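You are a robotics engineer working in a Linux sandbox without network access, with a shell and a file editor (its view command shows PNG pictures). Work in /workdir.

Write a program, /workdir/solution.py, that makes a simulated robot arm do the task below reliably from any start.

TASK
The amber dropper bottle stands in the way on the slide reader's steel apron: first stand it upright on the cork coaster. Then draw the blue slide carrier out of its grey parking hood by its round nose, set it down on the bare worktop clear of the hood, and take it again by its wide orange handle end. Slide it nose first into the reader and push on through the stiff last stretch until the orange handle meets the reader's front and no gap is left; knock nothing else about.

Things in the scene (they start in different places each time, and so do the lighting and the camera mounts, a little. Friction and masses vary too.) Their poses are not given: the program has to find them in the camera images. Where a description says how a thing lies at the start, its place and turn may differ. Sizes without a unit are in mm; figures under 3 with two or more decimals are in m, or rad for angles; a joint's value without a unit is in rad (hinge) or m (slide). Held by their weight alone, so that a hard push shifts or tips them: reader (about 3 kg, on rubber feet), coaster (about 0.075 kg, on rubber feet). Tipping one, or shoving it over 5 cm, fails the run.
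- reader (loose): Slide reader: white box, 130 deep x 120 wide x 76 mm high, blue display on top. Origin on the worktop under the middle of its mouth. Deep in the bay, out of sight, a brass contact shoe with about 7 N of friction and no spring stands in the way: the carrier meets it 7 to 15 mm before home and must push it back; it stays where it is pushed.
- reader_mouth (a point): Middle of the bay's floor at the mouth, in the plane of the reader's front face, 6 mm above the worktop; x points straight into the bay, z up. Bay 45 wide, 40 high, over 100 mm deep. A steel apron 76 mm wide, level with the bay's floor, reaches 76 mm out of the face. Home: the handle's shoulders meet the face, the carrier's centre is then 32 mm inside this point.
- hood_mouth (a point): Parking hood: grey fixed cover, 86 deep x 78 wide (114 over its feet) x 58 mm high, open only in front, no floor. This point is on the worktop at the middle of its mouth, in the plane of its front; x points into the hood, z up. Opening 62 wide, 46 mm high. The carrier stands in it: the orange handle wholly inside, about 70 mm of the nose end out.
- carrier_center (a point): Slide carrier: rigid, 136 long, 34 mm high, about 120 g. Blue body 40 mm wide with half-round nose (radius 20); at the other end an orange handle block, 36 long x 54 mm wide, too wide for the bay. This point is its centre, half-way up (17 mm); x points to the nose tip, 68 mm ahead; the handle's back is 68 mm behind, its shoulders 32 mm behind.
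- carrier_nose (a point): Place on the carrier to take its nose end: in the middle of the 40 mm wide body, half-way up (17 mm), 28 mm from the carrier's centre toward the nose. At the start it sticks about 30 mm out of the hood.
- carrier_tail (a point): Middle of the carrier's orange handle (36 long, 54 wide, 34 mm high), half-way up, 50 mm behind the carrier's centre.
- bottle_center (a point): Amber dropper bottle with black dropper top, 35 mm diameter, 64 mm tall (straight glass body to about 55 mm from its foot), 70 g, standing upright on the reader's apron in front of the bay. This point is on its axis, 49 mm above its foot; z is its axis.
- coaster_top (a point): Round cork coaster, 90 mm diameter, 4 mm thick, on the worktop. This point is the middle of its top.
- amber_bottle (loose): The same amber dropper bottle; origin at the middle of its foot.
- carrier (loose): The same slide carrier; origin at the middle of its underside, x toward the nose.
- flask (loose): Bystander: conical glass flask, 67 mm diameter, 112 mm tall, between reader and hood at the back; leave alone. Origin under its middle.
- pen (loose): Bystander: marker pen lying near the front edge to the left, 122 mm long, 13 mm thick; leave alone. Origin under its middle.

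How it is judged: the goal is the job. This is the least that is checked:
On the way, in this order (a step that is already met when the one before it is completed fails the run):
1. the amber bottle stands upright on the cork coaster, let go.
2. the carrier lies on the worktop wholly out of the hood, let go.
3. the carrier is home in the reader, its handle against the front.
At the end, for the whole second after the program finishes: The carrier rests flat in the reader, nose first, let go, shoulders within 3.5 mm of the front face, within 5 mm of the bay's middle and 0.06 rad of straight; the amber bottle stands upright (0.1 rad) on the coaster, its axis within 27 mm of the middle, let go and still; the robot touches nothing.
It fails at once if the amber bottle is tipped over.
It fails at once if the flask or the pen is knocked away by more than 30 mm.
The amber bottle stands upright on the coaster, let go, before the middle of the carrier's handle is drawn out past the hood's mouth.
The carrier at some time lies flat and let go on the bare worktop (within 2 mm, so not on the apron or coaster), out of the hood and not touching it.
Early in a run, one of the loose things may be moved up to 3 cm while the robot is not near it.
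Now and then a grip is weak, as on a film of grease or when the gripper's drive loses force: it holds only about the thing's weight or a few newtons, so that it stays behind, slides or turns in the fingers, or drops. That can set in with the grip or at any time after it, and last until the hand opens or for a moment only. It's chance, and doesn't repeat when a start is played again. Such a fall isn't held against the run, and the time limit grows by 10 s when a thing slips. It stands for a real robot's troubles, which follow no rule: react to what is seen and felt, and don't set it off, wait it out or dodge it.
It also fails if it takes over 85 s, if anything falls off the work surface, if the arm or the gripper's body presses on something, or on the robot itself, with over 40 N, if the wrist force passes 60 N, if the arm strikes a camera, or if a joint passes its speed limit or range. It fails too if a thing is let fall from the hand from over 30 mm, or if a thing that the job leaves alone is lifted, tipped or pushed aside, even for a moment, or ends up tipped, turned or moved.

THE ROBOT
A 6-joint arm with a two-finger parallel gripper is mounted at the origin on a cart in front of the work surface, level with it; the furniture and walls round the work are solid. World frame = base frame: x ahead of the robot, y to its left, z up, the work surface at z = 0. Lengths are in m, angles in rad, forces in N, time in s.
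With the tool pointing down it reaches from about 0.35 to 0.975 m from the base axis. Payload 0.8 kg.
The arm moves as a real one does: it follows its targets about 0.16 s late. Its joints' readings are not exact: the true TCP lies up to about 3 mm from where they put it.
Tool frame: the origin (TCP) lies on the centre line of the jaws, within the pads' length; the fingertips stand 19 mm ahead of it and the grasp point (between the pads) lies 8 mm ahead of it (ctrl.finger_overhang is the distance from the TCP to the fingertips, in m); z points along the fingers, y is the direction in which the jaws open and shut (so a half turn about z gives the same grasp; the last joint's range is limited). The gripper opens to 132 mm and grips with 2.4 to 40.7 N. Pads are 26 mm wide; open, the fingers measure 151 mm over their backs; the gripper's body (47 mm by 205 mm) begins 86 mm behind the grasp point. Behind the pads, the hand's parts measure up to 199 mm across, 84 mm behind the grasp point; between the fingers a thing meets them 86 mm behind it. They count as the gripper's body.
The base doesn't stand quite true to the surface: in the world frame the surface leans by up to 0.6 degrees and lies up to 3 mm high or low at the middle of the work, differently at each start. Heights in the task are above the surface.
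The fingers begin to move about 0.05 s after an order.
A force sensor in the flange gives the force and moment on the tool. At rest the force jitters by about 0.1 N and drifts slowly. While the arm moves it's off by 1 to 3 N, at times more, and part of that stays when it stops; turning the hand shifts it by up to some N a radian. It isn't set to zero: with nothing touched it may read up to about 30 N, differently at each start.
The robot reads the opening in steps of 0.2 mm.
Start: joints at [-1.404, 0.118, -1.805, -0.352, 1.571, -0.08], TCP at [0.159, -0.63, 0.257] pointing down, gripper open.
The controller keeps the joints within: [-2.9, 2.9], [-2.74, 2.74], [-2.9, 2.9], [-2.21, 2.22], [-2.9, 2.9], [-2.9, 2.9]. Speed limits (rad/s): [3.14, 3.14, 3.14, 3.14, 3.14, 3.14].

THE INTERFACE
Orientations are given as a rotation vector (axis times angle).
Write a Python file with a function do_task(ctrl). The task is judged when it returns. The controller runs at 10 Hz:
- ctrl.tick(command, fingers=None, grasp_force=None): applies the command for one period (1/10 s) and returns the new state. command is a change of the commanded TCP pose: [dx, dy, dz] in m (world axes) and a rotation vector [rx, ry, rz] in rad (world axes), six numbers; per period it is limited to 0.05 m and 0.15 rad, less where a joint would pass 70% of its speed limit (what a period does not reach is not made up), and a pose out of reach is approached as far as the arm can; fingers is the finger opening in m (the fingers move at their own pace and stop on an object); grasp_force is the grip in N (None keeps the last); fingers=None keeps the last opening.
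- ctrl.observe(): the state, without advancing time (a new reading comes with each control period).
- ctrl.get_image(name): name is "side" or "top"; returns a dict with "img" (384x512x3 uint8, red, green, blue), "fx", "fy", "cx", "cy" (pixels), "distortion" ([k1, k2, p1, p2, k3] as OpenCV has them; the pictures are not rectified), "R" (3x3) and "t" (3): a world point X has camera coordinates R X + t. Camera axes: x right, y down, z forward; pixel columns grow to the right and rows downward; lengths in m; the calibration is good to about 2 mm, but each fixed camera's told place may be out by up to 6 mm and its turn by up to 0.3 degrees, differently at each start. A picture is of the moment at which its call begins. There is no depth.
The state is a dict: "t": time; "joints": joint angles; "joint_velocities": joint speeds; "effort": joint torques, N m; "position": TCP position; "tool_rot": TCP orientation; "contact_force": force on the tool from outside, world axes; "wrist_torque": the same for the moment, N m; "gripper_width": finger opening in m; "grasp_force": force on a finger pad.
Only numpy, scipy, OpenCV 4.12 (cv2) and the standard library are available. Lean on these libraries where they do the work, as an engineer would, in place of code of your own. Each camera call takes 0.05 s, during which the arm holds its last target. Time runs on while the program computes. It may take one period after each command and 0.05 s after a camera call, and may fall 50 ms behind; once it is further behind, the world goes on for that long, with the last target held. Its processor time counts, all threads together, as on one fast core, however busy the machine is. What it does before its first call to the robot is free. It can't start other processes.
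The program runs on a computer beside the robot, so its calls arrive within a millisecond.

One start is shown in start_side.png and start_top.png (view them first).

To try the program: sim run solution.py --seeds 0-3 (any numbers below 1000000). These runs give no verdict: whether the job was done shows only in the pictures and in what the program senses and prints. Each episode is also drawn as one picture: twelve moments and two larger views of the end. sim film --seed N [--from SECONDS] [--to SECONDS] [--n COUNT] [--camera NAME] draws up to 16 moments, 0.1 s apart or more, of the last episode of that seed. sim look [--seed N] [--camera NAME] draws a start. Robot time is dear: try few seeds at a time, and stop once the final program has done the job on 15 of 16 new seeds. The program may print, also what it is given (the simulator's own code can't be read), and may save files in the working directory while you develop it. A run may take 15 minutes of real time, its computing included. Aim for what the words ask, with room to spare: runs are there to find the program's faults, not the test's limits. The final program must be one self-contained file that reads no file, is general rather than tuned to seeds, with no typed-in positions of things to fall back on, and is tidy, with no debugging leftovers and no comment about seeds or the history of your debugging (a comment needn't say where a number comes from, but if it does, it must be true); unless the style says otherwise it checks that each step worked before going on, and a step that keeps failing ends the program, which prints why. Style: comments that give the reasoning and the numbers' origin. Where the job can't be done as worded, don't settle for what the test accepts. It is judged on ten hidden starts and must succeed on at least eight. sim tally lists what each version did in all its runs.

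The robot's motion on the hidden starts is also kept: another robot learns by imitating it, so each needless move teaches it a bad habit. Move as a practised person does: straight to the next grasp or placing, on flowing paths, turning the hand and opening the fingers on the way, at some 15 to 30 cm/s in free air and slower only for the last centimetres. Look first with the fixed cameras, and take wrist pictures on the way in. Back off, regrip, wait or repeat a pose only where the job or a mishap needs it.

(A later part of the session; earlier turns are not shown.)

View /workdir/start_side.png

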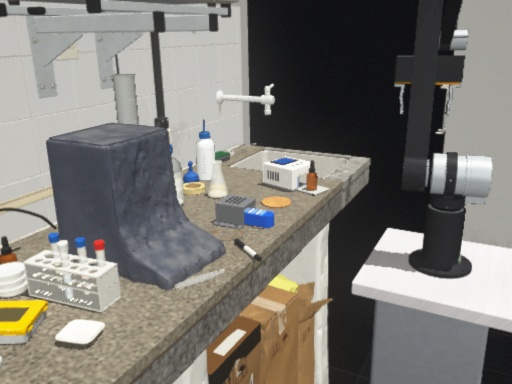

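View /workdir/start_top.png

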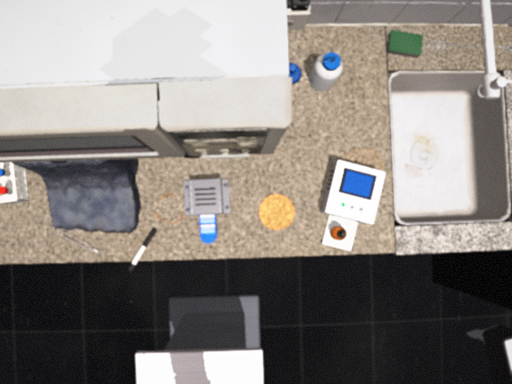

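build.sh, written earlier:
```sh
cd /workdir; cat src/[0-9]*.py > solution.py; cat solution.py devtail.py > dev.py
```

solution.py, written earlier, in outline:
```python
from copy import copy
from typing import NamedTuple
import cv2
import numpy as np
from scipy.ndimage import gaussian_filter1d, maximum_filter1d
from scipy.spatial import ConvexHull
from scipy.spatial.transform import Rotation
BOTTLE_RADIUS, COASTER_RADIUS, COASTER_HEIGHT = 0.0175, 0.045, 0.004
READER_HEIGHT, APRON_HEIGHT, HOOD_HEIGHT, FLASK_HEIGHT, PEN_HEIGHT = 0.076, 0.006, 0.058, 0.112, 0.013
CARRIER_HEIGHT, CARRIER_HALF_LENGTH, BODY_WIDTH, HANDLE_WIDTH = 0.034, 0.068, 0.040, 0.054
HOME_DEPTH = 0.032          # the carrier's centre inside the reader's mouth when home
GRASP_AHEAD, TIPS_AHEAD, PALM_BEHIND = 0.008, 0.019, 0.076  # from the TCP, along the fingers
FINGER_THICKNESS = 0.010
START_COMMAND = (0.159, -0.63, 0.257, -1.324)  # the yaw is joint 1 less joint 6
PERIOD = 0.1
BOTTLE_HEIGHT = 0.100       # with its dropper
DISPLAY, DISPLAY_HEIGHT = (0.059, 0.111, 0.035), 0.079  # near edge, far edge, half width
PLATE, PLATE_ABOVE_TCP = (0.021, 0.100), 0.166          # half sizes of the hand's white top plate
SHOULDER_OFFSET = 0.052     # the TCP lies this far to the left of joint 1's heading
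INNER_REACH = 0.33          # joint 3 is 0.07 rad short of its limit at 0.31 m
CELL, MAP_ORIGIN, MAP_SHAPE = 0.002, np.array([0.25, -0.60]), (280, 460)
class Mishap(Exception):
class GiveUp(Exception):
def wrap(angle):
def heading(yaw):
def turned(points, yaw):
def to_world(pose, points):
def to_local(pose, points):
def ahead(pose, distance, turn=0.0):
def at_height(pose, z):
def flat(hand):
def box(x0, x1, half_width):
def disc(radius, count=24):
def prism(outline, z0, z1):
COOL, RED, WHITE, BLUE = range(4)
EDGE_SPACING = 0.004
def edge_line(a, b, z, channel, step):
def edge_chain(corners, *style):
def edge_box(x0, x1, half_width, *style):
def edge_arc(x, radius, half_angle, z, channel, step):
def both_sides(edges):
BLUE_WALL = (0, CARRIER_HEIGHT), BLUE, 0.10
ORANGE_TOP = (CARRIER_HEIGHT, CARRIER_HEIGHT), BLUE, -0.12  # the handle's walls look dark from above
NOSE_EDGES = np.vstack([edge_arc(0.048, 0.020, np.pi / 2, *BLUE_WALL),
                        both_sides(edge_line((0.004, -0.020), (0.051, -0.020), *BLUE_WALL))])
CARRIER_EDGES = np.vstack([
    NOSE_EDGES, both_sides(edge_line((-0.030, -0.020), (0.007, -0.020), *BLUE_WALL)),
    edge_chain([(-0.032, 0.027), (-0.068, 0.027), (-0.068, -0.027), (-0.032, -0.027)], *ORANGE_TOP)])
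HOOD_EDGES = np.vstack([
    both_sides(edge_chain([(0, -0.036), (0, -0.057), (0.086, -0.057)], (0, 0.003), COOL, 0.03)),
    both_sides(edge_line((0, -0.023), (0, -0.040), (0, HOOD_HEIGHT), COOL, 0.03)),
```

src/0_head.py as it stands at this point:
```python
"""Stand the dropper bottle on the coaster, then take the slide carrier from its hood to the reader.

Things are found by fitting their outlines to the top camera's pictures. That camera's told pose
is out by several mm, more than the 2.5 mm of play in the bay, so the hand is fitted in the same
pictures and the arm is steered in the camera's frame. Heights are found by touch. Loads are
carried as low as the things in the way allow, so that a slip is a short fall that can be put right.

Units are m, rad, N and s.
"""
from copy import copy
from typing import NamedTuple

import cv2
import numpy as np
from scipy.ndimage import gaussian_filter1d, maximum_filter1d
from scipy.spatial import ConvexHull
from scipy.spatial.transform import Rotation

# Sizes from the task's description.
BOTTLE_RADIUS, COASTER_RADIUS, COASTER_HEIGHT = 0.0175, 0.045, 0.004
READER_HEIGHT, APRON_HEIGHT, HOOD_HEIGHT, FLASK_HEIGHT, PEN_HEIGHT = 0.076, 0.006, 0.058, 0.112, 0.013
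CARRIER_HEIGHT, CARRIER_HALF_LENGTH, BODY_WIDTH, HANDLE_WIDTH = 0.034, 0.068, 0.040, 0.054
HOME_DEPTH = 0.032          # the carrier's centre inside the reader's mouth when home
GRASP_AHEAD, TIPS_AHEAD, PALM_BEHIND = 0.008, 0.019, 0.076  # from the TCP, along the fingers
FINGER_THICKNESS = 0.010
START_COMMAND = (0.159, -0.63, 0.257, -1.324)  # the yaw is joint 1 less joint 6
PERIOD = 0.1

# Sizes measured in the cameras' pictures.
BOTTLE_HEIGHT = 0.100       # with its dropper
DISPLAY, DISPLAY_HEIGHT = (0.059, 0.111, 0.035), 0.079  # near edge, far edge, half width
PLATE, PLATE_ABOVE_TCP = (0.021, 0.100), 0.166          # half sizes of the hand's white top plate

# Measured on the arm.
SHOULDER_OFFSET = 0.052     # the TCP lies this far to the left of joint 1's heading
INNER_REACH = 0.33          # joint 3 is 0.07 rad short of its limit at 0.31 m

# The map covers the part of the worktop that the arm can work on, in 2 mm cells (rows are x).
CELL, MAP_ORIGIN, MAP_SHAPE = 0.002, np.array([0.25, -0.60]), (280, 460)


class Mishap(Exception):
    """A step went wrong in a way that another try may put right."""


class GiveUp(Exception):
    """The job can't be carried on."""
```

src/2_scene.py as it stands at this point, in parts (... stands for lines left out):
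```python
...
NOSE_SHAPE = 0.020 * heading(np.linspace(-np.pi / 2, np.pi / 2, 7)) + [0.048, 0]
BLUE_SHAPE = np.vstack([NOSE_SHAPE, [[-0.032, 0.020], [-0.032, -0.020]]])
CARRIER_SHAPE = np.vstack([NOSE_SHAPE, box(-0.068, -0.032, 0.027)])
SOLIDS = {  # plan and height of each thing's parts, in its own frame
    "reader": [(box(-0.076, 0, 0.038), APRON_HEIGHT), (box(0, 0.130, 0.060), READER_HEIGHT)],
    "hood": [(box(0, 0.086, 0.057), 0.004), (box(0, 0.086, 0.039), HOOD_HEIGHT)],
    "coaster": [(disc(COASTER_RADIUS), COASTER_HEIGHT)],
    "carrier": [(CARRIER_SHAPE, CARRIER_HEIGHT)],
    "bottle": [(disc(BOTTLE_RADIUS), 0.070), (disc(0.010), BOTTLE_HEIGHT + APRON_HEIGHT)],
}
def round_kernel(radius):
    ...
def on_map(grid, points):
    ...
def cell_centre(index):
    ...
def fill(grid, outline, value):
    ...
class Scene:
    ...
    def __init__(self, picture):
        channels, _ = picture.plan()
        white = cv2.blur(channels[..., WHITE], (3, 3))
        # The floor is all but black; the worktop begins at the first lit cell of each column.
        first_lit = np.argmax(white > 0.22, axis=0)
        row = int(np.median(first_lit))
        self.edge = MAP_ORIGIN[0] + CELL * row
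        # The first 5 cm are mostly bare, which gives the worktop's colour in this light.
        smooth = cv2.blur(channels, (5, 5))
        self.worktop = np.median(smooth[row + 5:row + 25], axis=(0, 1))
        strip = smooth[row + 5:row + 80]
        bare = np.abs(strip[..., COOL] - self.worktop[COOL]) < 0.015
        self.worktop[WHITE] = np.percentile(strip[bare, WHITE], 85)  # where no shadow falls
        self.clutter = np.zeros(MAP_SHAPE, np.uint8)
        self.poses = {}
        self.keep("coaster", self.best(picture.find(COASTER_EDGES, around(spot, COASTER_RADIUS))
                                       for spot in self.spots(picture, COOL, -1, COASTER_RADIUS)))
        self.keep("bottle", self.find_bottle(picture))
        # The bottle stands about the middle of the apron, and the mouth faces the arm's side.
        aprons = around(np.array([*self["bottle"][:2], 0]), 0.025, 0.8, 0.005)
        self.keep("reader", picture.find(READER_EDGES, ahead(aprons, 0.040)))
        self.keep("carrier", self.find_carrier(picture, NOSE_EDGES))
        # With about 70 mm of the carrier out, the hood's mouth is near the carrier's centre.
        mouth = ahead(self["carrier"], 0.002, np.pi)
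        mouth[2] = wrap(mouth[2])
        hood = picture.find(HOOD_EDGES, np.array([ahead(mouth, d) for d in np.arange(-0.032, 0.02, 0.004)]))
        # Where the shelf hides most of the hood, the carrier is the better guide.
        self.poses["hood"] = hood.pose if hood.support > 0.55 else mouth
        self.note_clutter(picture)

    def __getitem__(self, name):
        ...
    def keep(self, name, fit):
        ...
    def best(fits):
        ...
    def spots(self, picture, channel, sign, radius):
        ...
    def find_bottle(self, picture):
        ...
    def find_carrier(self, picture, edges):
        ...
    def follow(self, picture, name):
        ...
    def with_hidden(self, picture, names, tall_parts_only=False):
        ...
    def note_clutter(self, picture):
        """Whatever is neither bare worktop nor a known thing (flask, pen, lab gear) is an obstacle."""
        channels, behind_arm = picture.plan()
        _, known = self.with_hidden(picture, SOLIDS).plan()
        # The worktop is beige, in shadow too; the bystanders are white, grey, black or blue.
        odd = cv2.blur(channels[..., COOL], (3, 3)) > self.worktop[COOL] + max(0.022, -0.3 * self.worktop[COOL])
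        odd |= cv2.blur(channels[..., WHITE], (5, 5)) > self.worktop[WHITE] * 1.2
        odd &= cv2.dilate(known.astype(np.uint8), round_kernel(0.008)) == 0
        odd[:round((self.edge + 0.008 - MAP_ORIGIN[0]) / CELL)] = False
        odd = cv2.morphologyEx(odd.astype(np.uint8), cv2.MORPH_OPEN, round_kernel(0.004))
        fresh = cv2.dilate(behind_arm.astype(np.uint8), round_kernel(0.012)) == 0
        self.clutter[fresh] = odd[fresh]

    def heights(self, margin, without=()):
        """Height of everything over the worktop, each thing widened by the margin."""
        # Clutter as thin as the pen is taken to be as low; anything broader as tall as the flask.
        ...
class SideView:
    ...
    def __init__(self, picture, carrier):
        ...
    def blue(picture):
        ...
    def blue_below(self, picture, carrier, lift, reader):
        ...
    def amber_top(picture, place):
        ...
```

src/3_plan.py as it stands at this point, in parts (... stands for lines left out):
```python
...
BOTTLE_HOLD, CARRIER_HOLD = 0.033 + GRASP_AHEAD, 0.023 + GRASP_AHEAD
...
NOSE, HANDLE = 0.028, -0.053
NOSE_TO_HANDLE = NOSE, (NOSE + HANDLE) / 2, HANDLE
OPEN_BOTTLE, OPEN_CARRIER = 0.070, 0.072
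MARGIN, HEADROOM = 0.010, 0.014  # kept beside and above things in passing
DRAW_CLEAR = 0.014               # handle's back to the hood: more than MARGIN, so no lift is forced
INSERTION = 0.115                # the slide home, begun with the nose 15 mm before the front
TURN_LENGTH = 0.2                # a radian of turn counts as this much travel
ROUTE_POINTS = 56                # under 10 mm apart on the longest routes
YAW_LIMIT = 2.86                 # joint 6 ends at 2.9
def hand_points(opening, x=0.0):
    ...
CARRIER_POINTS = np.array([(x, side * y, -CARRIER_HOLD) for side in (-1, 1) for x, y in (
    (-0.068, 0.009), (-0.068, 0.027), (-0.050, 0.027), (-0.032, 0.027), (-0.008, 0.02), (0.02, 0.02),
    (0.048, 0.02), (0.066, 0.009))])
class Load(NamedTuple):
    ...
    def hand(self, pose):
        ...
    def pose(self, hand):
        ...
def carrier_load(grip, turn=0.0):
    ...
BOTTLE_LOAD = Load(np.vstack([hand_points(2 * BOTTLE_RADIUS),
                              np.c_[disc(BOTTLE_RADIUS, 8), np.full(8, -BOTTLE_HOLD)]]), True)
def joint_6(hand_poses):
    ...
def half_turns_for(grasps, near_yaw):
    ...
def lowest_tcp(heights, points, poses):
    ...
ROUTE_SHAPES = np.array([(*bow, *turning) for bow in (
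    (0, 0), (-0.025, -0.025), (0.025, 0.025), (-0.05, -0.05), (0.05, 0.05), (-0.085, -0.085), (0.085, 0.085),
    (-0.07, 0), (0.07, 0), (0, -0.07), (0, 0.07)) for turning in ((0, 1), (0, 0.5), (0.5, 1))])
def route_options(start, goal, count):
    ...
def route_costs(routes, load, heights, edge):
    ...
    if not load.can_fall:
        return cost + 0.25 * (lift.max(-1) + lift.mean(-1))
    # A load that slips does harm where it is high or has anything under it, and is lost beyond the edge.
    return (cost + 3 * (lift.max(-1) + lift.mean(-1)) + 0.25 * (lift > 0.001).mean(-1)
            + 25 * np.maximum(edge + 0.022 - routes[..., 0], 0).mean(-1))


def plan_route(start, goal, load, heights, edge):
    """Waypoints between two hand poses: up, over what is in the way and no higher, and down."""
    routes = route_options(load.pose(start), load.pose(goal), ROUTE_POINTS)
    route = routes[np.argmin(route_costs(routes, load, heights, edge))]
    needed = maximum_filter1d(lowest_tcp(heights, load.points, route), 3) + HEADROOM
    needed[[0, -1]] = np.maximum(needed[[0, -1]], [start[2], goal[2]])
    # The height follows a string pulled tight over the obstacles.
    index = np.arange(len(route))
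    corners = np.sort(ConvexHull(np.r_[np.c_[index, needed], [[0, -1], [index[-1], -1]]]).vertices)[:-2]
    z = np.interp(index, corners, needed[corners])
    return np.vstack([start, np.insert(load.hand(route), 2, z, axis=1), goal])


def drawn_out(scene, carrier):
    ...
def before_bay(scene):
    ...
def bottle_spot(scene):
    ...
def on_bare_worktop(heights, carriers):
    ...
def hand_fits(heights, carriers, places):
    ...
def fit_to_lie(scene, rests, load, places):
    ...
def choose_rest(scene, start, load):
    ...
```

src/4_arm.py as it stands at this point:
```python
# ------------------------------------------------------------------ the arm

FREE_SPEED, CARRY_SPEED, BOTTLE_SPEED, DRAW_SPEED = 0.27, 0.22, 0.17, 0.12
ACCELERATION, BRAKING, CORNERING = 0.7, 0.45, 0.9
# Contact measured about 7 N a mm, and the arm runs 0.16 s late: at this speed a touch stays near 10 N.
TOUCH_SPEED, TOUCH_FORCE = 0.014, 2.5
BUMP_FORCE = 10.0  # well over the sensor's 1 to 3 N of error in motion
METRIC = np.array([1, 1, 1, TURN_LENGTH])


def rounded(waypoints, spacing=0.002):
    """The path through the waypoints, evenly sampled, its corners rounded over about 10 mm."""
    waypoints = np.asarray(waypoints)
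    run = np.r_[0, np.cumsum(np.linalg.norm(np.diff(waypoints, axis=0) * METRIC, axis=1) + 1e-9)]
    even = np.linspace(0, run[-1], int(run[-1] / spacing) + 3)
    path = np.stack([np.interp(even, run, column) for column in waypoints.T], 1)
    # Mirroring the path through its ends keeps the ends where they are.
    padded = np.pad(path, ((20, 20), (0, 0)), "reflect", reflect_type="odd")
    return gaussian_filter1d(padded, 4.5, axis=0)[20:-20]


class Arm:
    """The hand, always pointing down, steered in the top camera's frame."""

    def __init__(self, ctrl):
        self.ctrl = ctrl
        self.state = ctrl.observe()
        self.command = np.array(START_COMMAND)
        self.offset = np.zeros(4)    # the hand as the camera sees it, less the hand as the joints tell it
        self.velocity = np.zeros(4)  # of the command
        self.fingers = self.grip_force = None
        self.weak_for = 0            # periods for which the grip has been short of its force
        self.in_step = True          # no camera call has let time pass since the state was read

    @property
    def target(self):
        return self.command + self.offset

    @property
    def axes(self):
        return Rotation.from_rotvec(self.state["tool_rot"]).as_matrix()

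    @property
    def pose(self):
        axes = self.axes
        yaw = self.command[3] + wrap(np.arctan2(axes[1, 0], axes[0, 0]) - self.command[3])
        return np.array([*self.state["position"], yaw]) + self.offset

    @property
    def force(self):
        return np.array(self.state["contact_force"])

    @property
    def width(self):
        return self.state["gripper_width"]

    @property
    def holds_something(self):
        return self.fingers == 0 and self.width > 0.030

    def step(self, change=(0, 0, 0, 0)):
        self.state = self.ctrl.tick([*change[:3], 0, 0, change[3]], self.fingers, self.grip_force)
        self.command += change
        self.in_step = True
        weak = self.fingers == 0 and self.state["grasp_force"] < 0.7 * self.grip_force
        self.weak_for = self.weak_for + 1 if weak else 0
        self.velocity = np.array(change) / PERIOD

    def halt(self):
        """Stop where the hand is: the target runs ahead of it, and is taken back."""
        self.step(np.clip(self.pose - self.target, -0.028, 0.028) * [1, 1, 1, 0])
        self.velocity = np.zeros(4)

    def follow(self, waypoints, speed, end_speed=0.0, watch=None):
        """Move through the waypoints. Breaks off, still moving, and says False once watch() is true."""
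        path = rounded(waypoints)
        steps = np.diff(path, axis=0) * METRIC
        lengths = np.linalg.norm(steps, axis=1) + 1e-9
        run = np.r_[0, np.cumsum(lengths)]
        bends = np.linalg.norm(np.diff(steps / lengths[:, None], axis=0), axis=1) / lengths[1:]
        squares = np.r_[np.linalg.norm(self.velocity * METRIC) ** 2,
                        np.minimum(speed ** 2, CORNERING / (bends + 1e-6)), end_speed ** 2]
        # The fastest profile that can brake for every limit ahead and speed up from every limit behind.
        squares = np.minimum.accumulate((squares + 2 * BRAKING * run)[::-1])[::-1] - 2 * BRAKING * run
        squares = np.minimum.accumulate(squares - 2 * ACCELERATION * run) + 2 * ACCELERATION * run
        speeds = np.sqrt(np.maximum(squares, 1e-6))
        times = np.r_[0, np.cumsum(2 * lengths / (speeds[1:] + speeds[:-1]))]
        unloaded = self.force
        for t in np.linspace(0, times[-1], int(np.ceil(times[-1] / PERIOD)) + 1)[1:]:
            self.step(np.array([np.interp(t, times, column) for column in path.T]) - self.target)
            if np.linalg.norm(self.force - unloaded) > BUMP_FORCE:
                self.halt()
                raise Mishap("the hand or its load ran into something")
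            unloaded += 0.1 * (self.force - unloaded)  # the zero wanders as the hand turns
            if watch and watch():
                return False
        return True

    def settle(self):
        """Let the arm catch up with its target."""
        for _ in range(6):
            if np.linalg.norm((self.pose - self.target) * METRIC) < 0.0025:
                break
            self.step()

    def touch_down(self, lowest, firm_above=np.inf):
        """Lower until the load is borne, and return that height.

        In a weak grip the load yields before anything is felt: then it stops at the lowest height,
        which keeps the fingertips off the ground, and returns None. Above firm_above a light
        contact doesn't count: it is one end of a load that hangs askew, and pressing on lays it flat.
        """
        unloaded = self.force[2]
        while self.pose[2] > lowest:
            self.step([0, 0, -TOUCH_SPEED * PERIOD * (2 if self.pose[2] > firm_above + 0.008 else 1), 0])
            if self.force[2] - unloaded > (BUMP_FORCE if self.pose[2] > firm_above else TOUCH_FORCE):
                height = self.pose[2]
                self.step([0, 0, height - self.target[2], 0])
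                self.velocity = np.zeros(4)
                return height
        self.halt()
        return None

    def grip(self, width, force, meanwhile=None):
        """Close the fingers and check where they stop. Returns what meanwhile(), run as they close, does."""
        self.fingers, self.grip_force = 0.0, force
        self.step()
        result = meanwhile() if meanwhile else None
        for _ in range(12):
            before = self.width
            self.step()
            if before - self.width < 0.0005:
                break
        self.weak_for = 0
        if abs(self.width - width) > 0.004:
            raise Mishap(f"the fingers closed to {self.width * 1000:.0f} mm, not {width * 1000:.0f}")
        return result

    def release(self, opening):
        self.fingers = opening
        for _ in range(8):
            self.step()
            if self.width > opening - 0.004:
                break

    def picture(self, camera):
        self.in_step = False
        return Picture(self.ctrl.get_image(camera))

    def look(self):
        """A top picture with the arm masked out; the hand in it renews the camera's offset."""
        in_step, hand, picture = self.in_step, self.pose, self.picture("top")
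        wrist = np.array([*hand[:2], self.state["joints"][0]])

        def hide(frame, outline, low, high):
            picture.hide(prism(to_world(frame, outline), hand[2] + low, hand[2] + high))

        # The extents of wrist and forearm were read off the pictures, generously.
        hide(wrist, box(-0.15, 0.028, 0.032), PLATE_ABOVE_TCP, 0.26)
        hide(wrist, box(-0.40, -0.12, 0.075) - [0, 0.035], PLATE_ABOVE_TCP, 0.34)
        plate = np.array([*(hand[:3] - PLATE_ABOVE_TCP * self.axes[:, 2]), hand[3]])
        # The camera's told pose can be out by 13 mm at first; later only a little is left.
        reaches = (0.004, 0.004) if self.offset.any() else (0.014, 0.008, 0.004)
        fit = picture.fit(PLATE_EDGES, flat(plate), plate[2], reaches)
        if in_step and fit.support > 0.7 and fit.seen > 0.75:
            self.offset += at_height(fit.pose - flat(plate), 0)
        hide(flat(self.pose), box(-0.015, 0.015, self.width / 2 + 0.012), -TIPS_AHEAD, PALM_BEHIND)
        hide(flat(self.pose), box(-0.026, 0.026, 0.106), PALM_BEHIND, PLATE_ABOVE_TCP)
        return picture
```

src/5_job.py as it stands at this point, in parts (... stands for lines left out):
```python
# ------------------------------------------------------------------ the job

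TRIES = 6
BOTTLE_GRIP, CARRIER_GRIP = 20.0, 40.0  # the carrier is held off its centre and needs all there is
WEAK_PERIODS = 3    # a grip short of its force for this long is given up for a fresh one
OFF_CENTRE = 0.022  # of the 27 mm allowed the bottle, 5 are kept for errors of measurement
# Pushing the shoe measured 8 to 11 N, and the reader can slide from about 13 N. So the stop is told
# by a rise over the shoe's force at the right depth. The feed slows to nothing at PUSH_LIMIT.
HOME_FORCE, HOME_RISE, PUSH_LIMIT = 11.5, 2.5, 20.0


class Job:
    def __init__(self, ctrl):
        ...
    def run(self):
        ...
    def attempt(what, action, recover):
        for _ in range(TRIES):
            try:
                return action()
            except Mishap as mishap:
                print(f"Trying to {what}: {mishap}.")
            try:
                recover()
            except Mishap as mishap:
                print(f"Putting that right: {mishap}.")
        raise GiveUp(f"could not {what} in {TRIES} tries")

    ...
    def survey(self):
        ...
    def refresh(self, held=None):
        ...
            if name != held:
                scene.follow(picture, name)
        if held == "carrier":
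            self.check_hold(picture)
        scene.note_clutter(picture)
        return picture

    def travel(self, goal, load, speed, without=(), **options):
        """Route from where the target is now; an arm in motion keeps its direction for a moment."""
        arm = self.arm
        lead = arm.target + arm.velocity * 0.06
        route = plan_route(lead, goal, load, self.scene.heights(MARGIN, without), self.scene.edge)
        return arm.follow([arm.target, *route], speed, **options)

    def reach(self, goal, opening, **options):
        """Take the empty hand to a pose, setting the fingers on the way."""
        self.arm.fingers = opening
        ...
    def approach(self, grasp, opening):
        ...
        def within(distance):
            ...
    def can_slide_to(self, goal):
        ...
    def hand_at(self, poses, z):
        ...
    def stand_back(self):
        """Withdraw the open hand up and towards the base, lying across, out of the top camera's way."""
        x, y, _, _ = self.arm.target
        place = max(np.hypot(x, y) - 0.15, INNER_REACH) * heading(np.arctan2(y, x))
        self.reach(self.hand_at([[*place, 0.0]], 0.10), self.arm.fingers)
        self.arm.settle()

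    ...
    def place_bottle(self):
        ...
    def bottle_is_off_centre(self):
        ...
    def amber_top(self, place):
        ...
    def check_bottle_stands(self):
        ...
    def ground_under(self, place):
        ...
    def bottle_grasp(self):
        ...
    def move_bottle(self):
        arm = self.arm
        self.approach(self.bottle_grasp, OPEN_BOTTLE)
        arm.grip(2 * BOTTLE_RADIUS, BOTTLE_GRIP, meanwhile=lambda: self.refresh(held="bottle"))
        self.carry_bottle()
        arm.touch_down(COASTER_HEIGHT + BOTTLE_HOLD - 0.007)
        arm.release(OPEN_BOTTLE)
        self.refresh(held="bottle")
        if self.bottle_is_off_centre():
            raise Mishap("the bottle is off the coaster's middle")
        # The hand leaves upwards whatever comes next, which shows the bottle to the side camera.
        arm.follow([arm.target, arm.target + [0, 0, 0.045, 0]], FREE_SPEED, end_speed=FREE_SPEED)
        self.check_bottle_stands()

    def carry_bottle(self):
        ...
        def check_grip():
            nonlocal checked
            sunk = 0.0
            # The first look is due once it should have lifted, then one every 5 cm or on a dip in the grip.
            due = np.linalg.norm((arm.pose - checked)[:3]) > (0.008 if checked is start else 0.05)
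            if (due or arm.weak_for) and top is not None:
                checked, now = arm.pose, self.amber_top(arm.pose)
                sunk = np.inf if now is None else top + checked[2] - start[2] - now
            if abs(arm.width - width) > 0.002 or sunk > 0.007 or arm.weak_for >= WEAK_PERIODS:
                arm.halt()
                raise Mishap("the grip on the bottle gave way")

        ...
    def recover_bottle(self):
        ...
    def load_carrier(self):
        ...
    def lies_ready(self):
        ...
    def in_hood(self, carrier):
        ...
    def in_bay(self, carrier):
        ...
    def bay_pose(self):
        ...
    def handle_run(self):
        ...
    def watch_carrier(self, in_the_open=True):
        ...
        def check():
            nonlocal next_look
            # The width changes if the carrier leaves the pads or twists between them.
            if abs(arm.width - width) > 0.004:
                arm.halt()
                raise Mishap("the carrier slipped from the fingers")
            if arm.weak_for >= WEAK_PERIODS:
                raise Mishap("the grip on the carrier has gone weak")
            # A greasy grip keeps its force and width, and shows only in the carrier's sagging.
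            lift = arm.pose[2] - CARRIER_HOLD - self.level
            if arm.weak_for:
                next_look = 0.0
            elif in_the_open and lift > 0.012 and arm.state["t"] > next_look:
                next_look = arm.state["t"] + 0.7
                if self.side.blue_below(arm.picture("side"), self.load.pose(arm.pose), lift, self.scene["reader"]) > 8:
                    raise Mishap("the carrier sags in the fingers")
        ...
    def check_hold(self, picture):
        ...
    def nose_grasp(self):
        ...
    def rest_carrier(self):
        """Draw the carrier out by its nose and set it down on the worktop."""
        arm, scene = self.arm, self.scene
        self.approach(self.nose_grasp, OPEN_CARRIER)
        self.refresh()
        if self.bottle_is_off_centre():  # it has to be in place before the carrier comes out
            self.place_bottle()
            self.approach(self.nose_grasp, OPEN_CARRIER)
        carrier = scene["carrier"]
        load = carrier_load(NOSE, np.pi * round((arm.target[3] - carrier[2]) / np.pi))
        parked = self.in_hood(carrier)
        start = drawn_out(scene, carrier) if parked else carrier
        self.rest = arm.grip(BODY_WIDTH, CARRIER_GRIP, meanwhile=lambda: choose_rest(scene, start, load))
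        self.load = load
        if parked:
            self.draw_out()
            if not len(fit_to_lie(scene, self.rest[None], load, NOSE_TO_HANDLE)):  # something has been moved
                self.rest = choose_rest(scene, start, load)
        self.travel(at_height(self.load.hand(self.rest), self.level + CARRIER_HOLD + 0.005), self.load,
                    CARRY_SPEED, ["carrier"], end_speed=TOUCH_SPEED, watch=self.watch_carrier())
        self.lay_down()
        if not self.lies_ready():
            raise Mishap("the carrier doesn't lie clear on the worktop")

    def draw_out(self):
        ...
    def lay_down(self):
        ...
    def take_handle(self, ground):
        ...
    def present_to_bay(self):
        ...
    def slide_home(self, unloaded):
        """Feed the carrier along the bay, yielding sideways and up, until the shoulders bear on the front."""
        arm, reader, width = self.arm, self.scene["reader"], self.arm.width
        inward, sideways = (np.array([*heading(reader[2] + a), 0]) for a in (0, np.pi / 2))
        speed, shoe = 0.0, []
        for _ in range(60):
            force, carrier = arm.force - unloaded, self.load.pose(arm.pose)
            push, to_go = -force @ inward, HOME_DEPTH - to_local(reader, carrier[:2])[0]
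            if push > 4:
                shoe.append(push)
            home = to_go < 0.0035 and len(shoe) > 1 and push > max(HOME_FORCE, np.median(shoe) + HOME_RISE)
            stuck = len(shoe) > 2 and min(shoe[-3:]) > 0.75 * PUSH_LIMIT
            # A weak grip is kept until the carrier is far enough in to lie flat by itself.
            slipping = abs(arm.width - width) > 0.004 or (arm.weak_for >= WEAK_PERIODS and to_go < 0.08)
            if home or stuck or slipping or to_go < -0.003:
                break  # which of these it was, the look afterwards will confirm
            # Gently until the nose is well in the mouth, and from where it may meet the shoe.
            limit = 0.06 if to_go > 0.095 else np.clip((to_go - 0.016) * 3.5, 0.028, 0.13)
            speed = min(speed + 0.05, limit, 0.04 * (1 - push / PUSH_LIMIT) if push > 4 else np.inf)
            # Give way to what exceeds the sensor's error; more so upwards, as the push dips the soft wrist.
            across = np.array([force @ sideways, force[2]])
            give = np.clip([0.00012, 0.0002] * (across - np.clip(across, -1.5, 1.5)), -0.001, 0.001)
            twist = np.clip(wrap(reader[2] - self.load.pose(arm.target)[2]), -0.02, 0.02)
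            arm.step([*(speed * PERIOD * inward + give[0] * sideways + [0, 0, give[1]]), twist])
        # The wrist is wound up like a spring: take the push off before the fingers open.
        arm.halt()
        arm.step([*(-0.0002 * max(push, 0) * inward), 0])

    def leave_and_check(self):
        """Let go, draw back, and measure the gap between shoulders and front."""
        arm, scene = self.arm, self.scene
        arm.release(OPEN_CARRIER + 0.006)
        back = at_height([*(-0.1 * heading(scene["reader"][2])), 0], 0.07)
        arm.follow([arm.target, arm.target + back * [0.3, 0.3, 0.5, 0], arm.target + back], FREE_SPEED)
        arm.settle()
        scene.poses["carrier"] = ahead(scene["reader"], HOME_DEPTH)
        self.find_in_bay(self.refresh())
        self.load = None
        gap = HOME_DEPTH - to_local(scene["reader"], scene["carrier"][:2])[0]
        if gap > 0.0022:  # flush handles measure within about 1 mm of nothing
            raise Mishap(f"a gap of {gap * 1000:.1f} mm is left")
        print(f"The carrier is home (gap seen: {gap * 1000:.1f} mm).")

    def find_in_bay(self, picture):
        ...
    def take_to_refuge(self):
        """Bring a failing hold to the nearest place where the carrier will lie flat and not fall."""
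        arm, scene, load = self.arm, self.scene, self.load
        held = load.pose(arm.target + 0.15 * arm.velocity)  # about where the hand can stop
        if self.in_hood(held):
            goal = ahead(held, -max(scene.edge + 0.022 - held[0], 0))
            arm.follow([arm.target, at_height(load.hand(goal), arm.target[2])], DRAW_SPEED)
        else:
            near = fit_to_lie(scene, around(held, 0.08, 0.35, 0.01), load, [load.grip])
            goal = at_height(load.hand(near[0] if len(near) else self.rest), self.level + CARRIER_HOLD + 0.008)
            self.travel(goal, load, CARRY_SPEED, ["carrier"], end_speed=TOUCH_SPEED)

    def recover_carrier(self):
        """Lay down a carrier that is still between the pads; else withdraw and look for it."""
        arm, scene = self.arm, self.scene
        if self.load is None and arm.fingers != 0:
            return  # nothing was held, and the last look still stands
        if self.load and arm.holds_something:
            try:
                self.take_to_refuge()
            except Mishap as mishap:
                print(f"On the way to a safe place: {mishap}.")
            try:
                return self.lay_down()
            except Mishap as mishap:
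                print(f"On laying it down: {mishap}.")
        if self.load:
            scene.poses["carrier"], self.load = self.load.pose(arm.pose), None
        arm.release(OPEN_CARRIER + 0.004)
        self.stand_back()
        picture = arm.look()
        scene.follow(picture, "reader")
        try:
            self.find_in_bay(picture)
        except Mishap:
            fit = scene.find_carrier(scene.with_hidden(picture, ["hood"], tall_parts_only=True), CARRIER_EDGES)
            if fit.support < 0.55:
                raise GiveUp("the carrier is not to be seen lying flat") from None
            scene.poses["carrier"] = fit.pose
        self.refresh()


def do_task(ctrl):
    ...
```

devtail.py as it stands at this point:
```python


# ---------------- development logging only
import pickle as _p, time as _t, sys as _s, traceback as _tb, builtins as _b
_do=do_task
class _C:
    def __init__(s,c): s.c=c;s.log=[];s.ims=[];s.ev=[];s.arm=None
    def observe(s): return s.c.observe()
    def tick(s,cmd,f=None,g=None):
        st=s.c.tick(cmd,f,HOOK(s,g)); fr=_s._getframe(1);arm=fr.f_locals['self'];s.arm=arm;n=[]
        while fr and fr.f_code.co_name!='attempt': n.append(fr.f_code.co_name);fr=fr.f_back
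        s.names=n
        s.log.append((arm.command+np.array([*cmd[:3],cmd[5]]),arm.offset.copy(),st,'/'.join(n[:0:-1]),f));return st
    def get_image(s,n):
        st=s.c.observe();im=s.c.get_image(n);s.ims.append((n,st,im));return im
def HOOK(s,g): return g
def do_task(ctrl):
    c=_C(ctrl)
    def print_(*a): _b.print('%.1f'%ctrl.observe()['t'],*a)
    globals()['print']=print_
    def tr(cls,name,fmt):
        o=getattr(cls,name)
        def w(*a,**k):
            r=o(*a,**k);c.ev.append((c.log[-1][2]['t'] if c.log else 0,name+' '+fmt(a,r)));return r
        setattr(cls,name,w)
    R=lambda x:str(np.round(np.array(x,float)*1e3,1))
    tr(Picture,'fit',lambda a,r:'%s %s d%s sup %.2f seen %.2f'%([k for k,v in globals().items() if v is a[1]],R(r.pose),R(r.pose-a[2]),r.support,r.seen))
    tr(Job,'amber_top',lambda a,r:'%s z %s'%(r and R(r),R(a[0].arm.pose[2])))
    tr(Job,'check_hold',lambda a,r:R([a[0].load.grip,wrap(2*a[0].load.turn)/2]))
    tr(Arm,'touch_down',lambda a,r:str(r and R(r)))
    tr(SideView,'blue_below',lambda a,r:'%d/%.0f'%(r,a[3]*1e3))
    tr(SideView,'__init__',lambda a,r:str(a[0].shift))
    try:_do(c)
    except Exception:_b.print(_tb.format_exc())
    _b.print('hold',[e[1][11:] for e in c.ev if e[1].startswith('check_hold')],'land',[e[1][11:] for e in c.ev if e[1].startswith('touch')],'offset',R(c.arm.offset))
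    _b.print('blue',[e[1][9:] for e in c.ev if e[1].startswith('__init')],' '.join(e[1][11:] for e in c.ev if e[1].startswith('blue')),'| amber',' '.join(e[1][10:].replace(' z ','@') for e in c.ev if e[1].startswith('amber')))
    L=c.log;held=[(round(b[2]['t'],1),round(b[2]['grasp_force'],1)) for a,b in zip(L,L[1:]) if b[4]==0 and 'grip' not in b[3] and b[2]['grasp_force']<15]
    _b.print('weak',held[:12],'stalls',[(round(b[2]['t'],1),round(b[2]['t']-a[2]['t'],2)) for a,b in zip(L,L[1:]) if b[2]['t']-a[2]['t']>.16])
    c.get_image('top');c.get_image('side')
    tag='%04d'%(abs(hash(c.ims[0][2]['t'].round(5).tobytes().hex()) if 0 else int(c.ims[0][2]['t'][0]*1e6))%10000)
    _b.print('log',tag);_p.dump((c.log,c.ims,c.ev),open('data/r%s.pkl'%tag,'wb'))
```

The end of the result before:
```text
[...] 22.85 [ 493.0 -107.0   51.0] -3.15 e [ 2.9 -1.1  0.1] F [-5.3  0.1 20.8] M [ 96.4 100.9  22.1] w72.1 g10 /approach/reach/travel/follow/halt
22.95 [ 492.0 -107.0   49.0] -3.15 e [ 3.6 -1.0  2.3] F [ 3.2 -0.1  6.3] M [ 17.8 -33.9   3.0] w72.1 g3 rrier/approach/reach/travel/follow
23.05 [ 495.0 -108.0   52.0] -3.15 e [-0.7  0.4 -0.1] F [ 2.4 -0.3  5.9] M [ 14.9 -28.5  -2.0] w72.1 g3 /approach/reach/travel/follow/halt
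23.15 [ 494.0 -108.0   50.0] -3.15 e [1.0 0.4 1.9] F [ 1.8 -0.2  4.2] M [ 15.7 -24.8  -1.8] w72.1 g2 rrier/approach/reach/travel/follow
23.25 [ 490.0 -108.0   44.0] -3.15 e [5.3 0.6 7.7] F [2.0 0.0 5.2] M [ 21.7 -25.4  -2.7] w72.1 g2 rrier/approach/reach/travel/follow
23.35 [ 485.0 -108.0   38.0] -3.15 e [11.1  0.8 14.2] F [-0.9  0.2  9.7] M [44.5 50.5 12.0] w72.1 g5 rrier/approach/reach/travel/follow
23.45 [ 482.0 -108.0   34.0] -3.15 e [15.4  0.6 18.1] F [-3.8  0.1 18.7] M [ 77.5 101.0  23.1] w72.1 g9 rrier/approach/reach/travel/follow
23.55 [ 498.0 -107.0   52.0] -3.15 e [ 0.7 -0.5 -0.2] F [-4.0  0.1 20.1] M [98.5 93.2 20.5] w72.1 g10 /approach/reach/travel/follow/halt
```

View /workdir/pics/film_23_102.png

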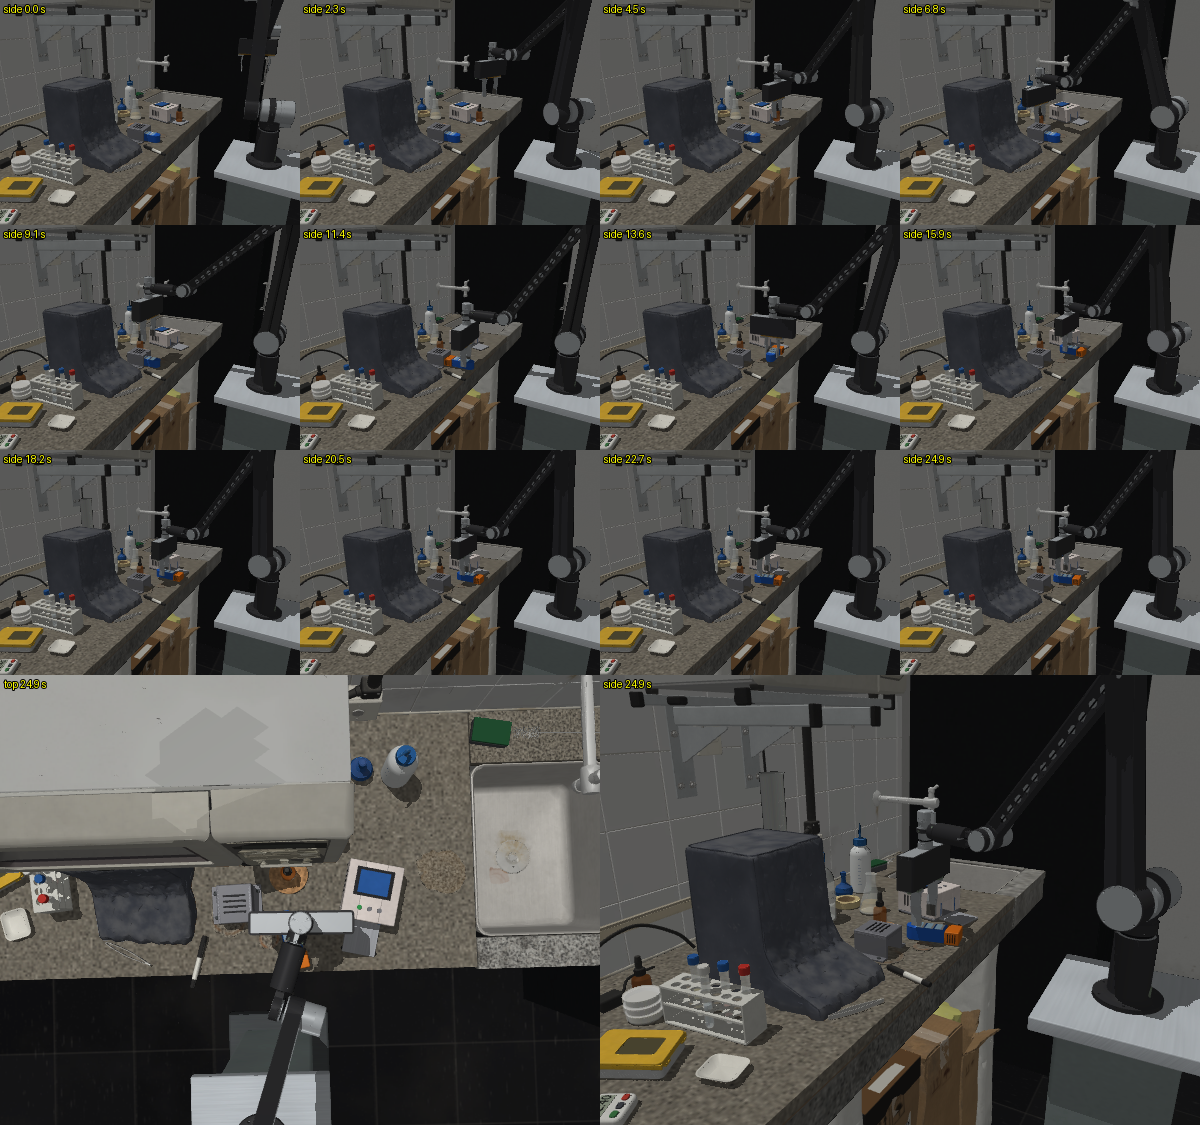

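```bash
cd /workdir && cat > rp.py <<'E'
# replay a logged run through the current program, without the simulator, drawing the map at given times
import pickle,sys,numpy as np,cv2
import solution as S
log,ims,ev=pickle.load(open('data/r%s.pkl'%sys.argv[1],'rb'));times=[float(a) for a in sys.argv[2:]]
class End(Exception):pass
T=[]
class C:
    i=0;j=0;st=ims[0][1]
    def observe(s):return s.st
    def tick(s,*a):
        if s.i>=len(log):raise End
        s.st=log[s.i][2];s.i+=1
        if times and s.st['t']>times[0]:
            times.pop(0);sc=job.scene
            h=sc.heights(0);o=cv2.applyColorMap((h*2200).clip(0,255).astype(np.uint8),cv2.COLORMAP_JET)
            top=[i for i in ims[:s.j] if i[0]=='top'][-1][2];p=S.Picture(top);p.channels=top['img'][...,::-1].astype(np.float32)
            pl=p.plan()[0].astype(np.uint8)
            T.append(np.vstack([cv2.resize(x[30:230,30:400][::-1,::-1],None,fx=2,fy=2) for x in (pl,o)]))
            if not times:raise End
        return s.st
    def get_image(s,n):
        while ims[s.j][0]!=n:s.j+=1
        s.j+=1;return ims[s.j-1][2]
job=S.Job(C())
try:job.run()
except End:pass
cv2.imwrite('T.png',np.hstack(T))
E
python3 rp.py 3563 12 16.7
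```

View /workdir/T.png

```text
Trying to load the carrier into the reader: the carrier doesn't lie clear on the worktop.
```

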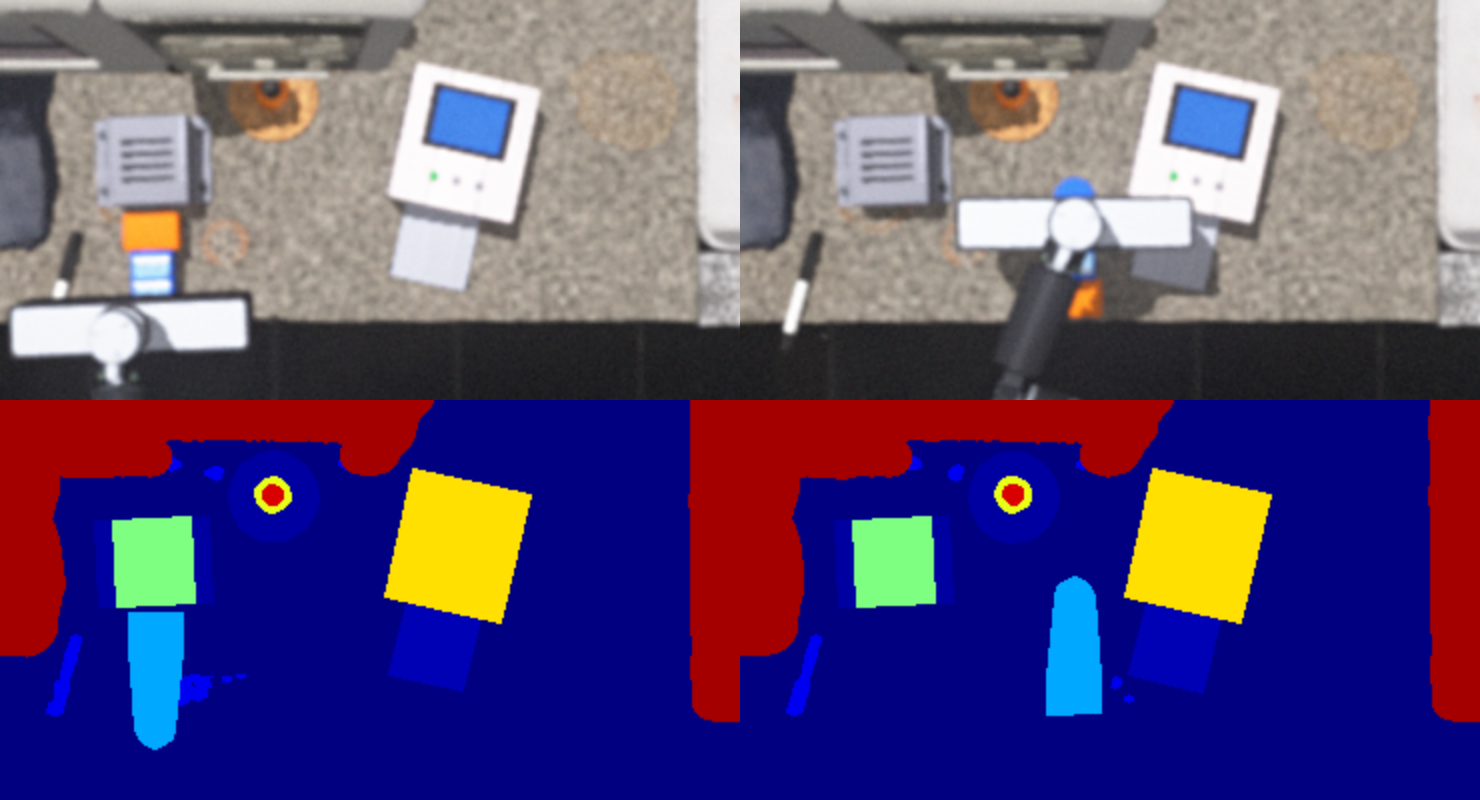

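```bash
cd /workdir && cat > ed.py <<'E'
def sub(f,*pairs):
    p='src/'+f;s=open(p).read()
    for a,b in zip(pairs[::2],pairs[1::2]):
        assert s.count(a)==1,(f,s.count(a),a)
        s=s.replace(a,b)
    open(p,'w').write(s)
E
python3 - <<'E'
from ed import sub
sub('0_head.py','''class GiveUp(''','''class Unfinished(Mishap):
    """A step fell short, but the hand is free and all is in view: the next try can start at once."""


class GiveUp(''')
sub('2_scene.py','''        self.clutter = np.zeros(MAP_SHAPE, np.uint8)
''','''        self.clutter = np.zeros(MAP_SHAPE, np.uint8)
        self.clutter_range = None
''','''        fresh = cv2.dilate(behind_arm.astype(np.uint8), round_kernel(0.012)) == 0
        self.clutter[fresh] = odd[fresh]
''','''        fresh = cv2.dilate(behind_arm.astype(np.uint8), round_kernel(0.012)) == 0
        if self.clutter_range is None:
            # Things are moved by 3 cm at most; what turns up further off is the arm's deep shadow.
            self.clutter_range = cv2.dilate(odd | ~fresh, round_kernel(0.032))
        self.clutter[fresh] = (odd & self.clutter_range)[fresh]
''')
sub('3_plan.py','def plan_route(start, goal, load, heights, edge):','def plan_route(start, goal, load, heights, edge, headroom):','3) + HEADROOM','3) + headroom')
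sub('4_arm.py','''                self.halt()
                raise Mishap("the hand or its load ran into something")''','''                back = -self.velocity / np.linalg.norm(self.velocity * METRIC)
                self.halt()
                self.follow_nothing = None
                raise Mishap("the hand or its load ran into something")'''.replace("self.follow_nothing = None","self.step(0.004 * back)  # off the contact\n                self.step()"))
sub('5_job.py','''WEAK_PERIODS = 3    # a grip short of its force for this long is given up for a fresh one
''','',
'''                return action()
            except Mishap as mishap:
                print(f"Trying to {what}: {mishap}.")
''','''                return action()
            except Mishap as mishap:
                print(f"Trying to {what}: {mishap}.")
                if isinstance(mishap, Unfinished):
                    continue
''',
'def travel(self, goal, load, speed, without=(), **options):','def travel(self, goal, load, speed, without=(), headroom=HEADROOM, **options):',
'without), self.scene.edge)','without), self.scene.edge, headroom)',
'''        x, y, _, _ = self.arm.target
        place = max(np.hypot(x, y) - 0.15, INNER_REACH) * heading(np.arctan2(y, x))
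        self.reach(self.hand_at([[*place, 0.0]], 0.10), self.arm.fingers)
        self.arm.settle()
''','''        arm = self.arm
        x, y, z, _ = arm.target
        # Straight up at first, until the fingertips clear a carrier that lies no one knows where.
        arm.follow([arm.target, at_height(arm.target, max(z + 0.01, 0.065))], FREE_SPEED, end_speed=DRAW_SPEED)
        place = max(np.hypot(x, y) - 0.15, INNER_REACH) * heading(np.arctan2(y, x))
        self.reach(self.hand_at([[*place, 0.0]], 0.10), arm.fingers)
        arm.settle()
''',
'''            if abs(arm.width - width) > 0.002 or sunk > 0.007 or arm.weak_for >= WEAK_PERIODS:''',
'''            if abs(arm.width - width) > 0.002 or sunk > 0.007 or arm.weak_for > 1:''',
'''            if arm.weak_for >= WEAK_PERIODS:
                raise''','''            if arm.weak_for:  # held off its centre, it swings down in the briefest weakness
                raise''',
'''            if arm.weak_for:
                next_look = 0.0
            elif in_the_open''','''            if in_the_open''',
'raise Mishap("the carrier doesn\'t lie clear','raise Unfinished("the carrier doesn\'t lie clear',
'raise Mishap(f"a gap of','raise Unfinished(f"a gap of',
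'(arm.weak_for >= WEAK_PERIODS and to_go < 0.08)','(arm.weak_for > 2 and to_go < 0.08)',
'''        if self.in_hood(held):
            goal = ahead(held, -max(scene.edge + 0.022 - held[0], 0))
            arm.follow([arm.target, at_height(load.hand(goal), arm.target[2])], DRAW_SPEED)
        else:
            near = fit_to_lie(scene, around(held, 0.08, 0.35, 0.01), load, [load.grip])
            goal = at_height(load.hand(near[0] if len(near) else self.rest), self.level + CARRIER_HOLD + 0.008)
            self.travel(goal, load, CARRY_SPEED, ["carrier"], end_speed=TOUCH_SPEED)
''','''        z = min(arm.target[2], self.level + CARRIER_HOLD + 0.008)

        def lost():
            return not arm.holds_something

        if self.in_hood(held):
            goal = ahead(held, -max(scene.edge + 0.022 - held[0], 0))
            arm.follow([arm.target, at_height(load.hand(goal), z)], DRAW_SPEED, watch=lost)
        else:
            near = fit_to_lie(scene, around(held, 0.08, 0.35, 0.01), load, [load.grip])
            self.travel(at_height(load.hand(near[0] if len(near) else self.rest), z), load, CARRY_SPEED, ["carrier"],
                        headroom=0.005, end_speed=TOUCH_SPEED, watch=lost)
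        if lost():
            arm.halt()
''',
'''        if self.load is None and arm.fingers != 0:
            return  # nothing was held, and the last look still stands
        if self.load and arm.holds_something:
            try:
                self.take_to_refuge()
            except Mishap as mishap:
                print(f"On the way to a safe place: {mishap}.")
            try:
''','''        if self.load and arm.holds_something:
            try:
                self.take_to_refuge()
            except Mishap as mishap:
                print(f"On the way to a safe place: {mishap}.")
        if self.load and arm.holds_something:
            try:
''')
E
python3 - <<'E'
s=open('/workdir/devtail.py').read()
s=s.replace("st=s.c.tick(cmd,f,HOOK(s,g));","st=s.c.tick(cmd,f,HOOK(s,g,f)); st=dict(st,grasp_force=g) if s.spoof and f==0 else st;")
s=s.replace("s.arm=None","s.arm=None;s.spoof=False;s.names=[];s.n=0;s.on=None;s.k=0")
s=s.replace("def HOOK(s,g): return g","""PLAN=[]
def HOOK(s,g,f):
    # PLAN entries: (function on the stack, ticks into it, force, hide the force reading)
    if s.on is not None and f!=0: s.on=None;s.spoof=False;s.k+=1;s.n=0
    if s.on is None and s.k<len(PLAN) and f==0 and PLAN[s.k][0] in s.names:
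        s.n+=1
        if s.n>=PLAN[s.k][1]: s.on=PLAN[s.k][2];s.spoof=PLAN[s.k][3];print('EMULATE',PLAN[s.k])
    return g if s.on is None else s.on""")
open('/workdir/devtail.py','w').write(s)
E
sh build.sh; python3 rp.py 3563 12 16.7; sim run dev.py --seeds 102
sed "s/^PLAN=\[\]/PLAN=[('carry_bottle',8,2.4,0),('draw_out',4,2.4,1),('rest_carrier',30,2.4,1),('present_to_bay',12,2.4,1),('slide_home',5,2.4,1)]/" dev.py > emu.py; sim run emu.py --seeds 5
```

```text
Trying to load the carrier into the reader: the fingers closed to 72 mm, not 40.
seed 102: ran (24.25 s)
  peaks (forces smoothed over 0.04 s; joint_speed as a share of its limit): {'wrist_N': 14.54, 'joint_speed': 0.31}
  printed:
    22.9 The carrier is home (gap seen: 0.5 mm).
    hold ['[28.9 16.8]', '[ 27.7 -30.6]', '[-49.  -11.1]'] land ['46.6', '31.5', '37.0'] offset [  4.    2.8   0.  -12.2]
    blue ['[ 3 -3]'] 0/13 0/12 0/14 0/20 0/22 0/21 | amber 65.0@47.8 74.0@57.5 78.0@60.9 76.0@59.5 76.0@60.0 71.0@55.5 62.0@65.3
    weak [] stalls [(6.2, 0.2)]
    log 3563
seed 102 drawn, picture: /workdir/pics/film_24_102.png
1 run
seed 5: ran (34.53 s, 0.08 s of it while the program computed)
  peaks (forces smoothed over 0.04 s; joint_speed as a share of its limit): {'wrist_N': 14.18, 'joint_speed': 0.37}
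  printed:
    4.8 EMULATE ('carry_bottle', 8, 2.4, 0)
    5.2 Trying to stand the bottle on the coaster: the grip on the bottle gave way.
    20.9 EMULATE ('draw_out', 4, 2.4, 1)
    33.1 The carrier is home (gap seen: -1.6 mm).
    hold ['[25.4 -2.2]', '[ 26.3 -26.1]', '[-46.6 -16. ]'] land ['42.4', '46.3', '45.7', '32.8', '37.1'] offset [ -2.1   1.5   0.  -17.9]
    blue ['[ 0 -1]'] 0/13 0/15 0/15 0/18 0/19 0/20 | amber 60.0@47.9 74.0@61.6 74.0@61.7 74.0@62.0 73.0@60.6 55.0@39.9 55.0@41.7 70.0@57.2 70.0@56.7 73.0@59.4 60.0@64.9 60.0@45.7 74.0@60.0 60.0@62.6
    weak [(4.8, 2.4), (5.0, 2.4), (5.2, 2.4), (5.3, 2.4), (5.5, 2.4), (5.5, 2.4), (5.7, 2.4), (5.8, 2.4), (5.8, 2.4), (6.0, 2.4), (6.0, 2.4), (6.2, 2.4)] stalls [(21.6, 0.23)]
    log 1360
seed 5 drawn, picture: /workdir/pics/film_25_5.png
1 run
Traceback (most recent call last):
  File "/workdir/rp.py", line 25, in <module>
    try:job.run()
        ~~~~~~~^^
  File "/workdir/solution.py", line 878, in run
    self.attempt("load the carrier into the reader", self.load_carrier, self.recover_carrier)
    ~~~~~~~~~~~~^^^^^^^^^^^^^^^^^^^^^^^^^^^^^^^^^^^^^^^^^^^^^^^^^^^^^^^^^^^^^^^^^^^^^^^^^^^^^
  File "/workdir/solution.py", line 894, in attempt
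    recover()
    ~~~~~~~^^
  File "/workdir/solution.py", line 1313, in recover_carrier
    raise GiveUp("the carrier is not to be seen lying flat") from None
solution.GiveUp: the carrier is not to be seen lying flat
```

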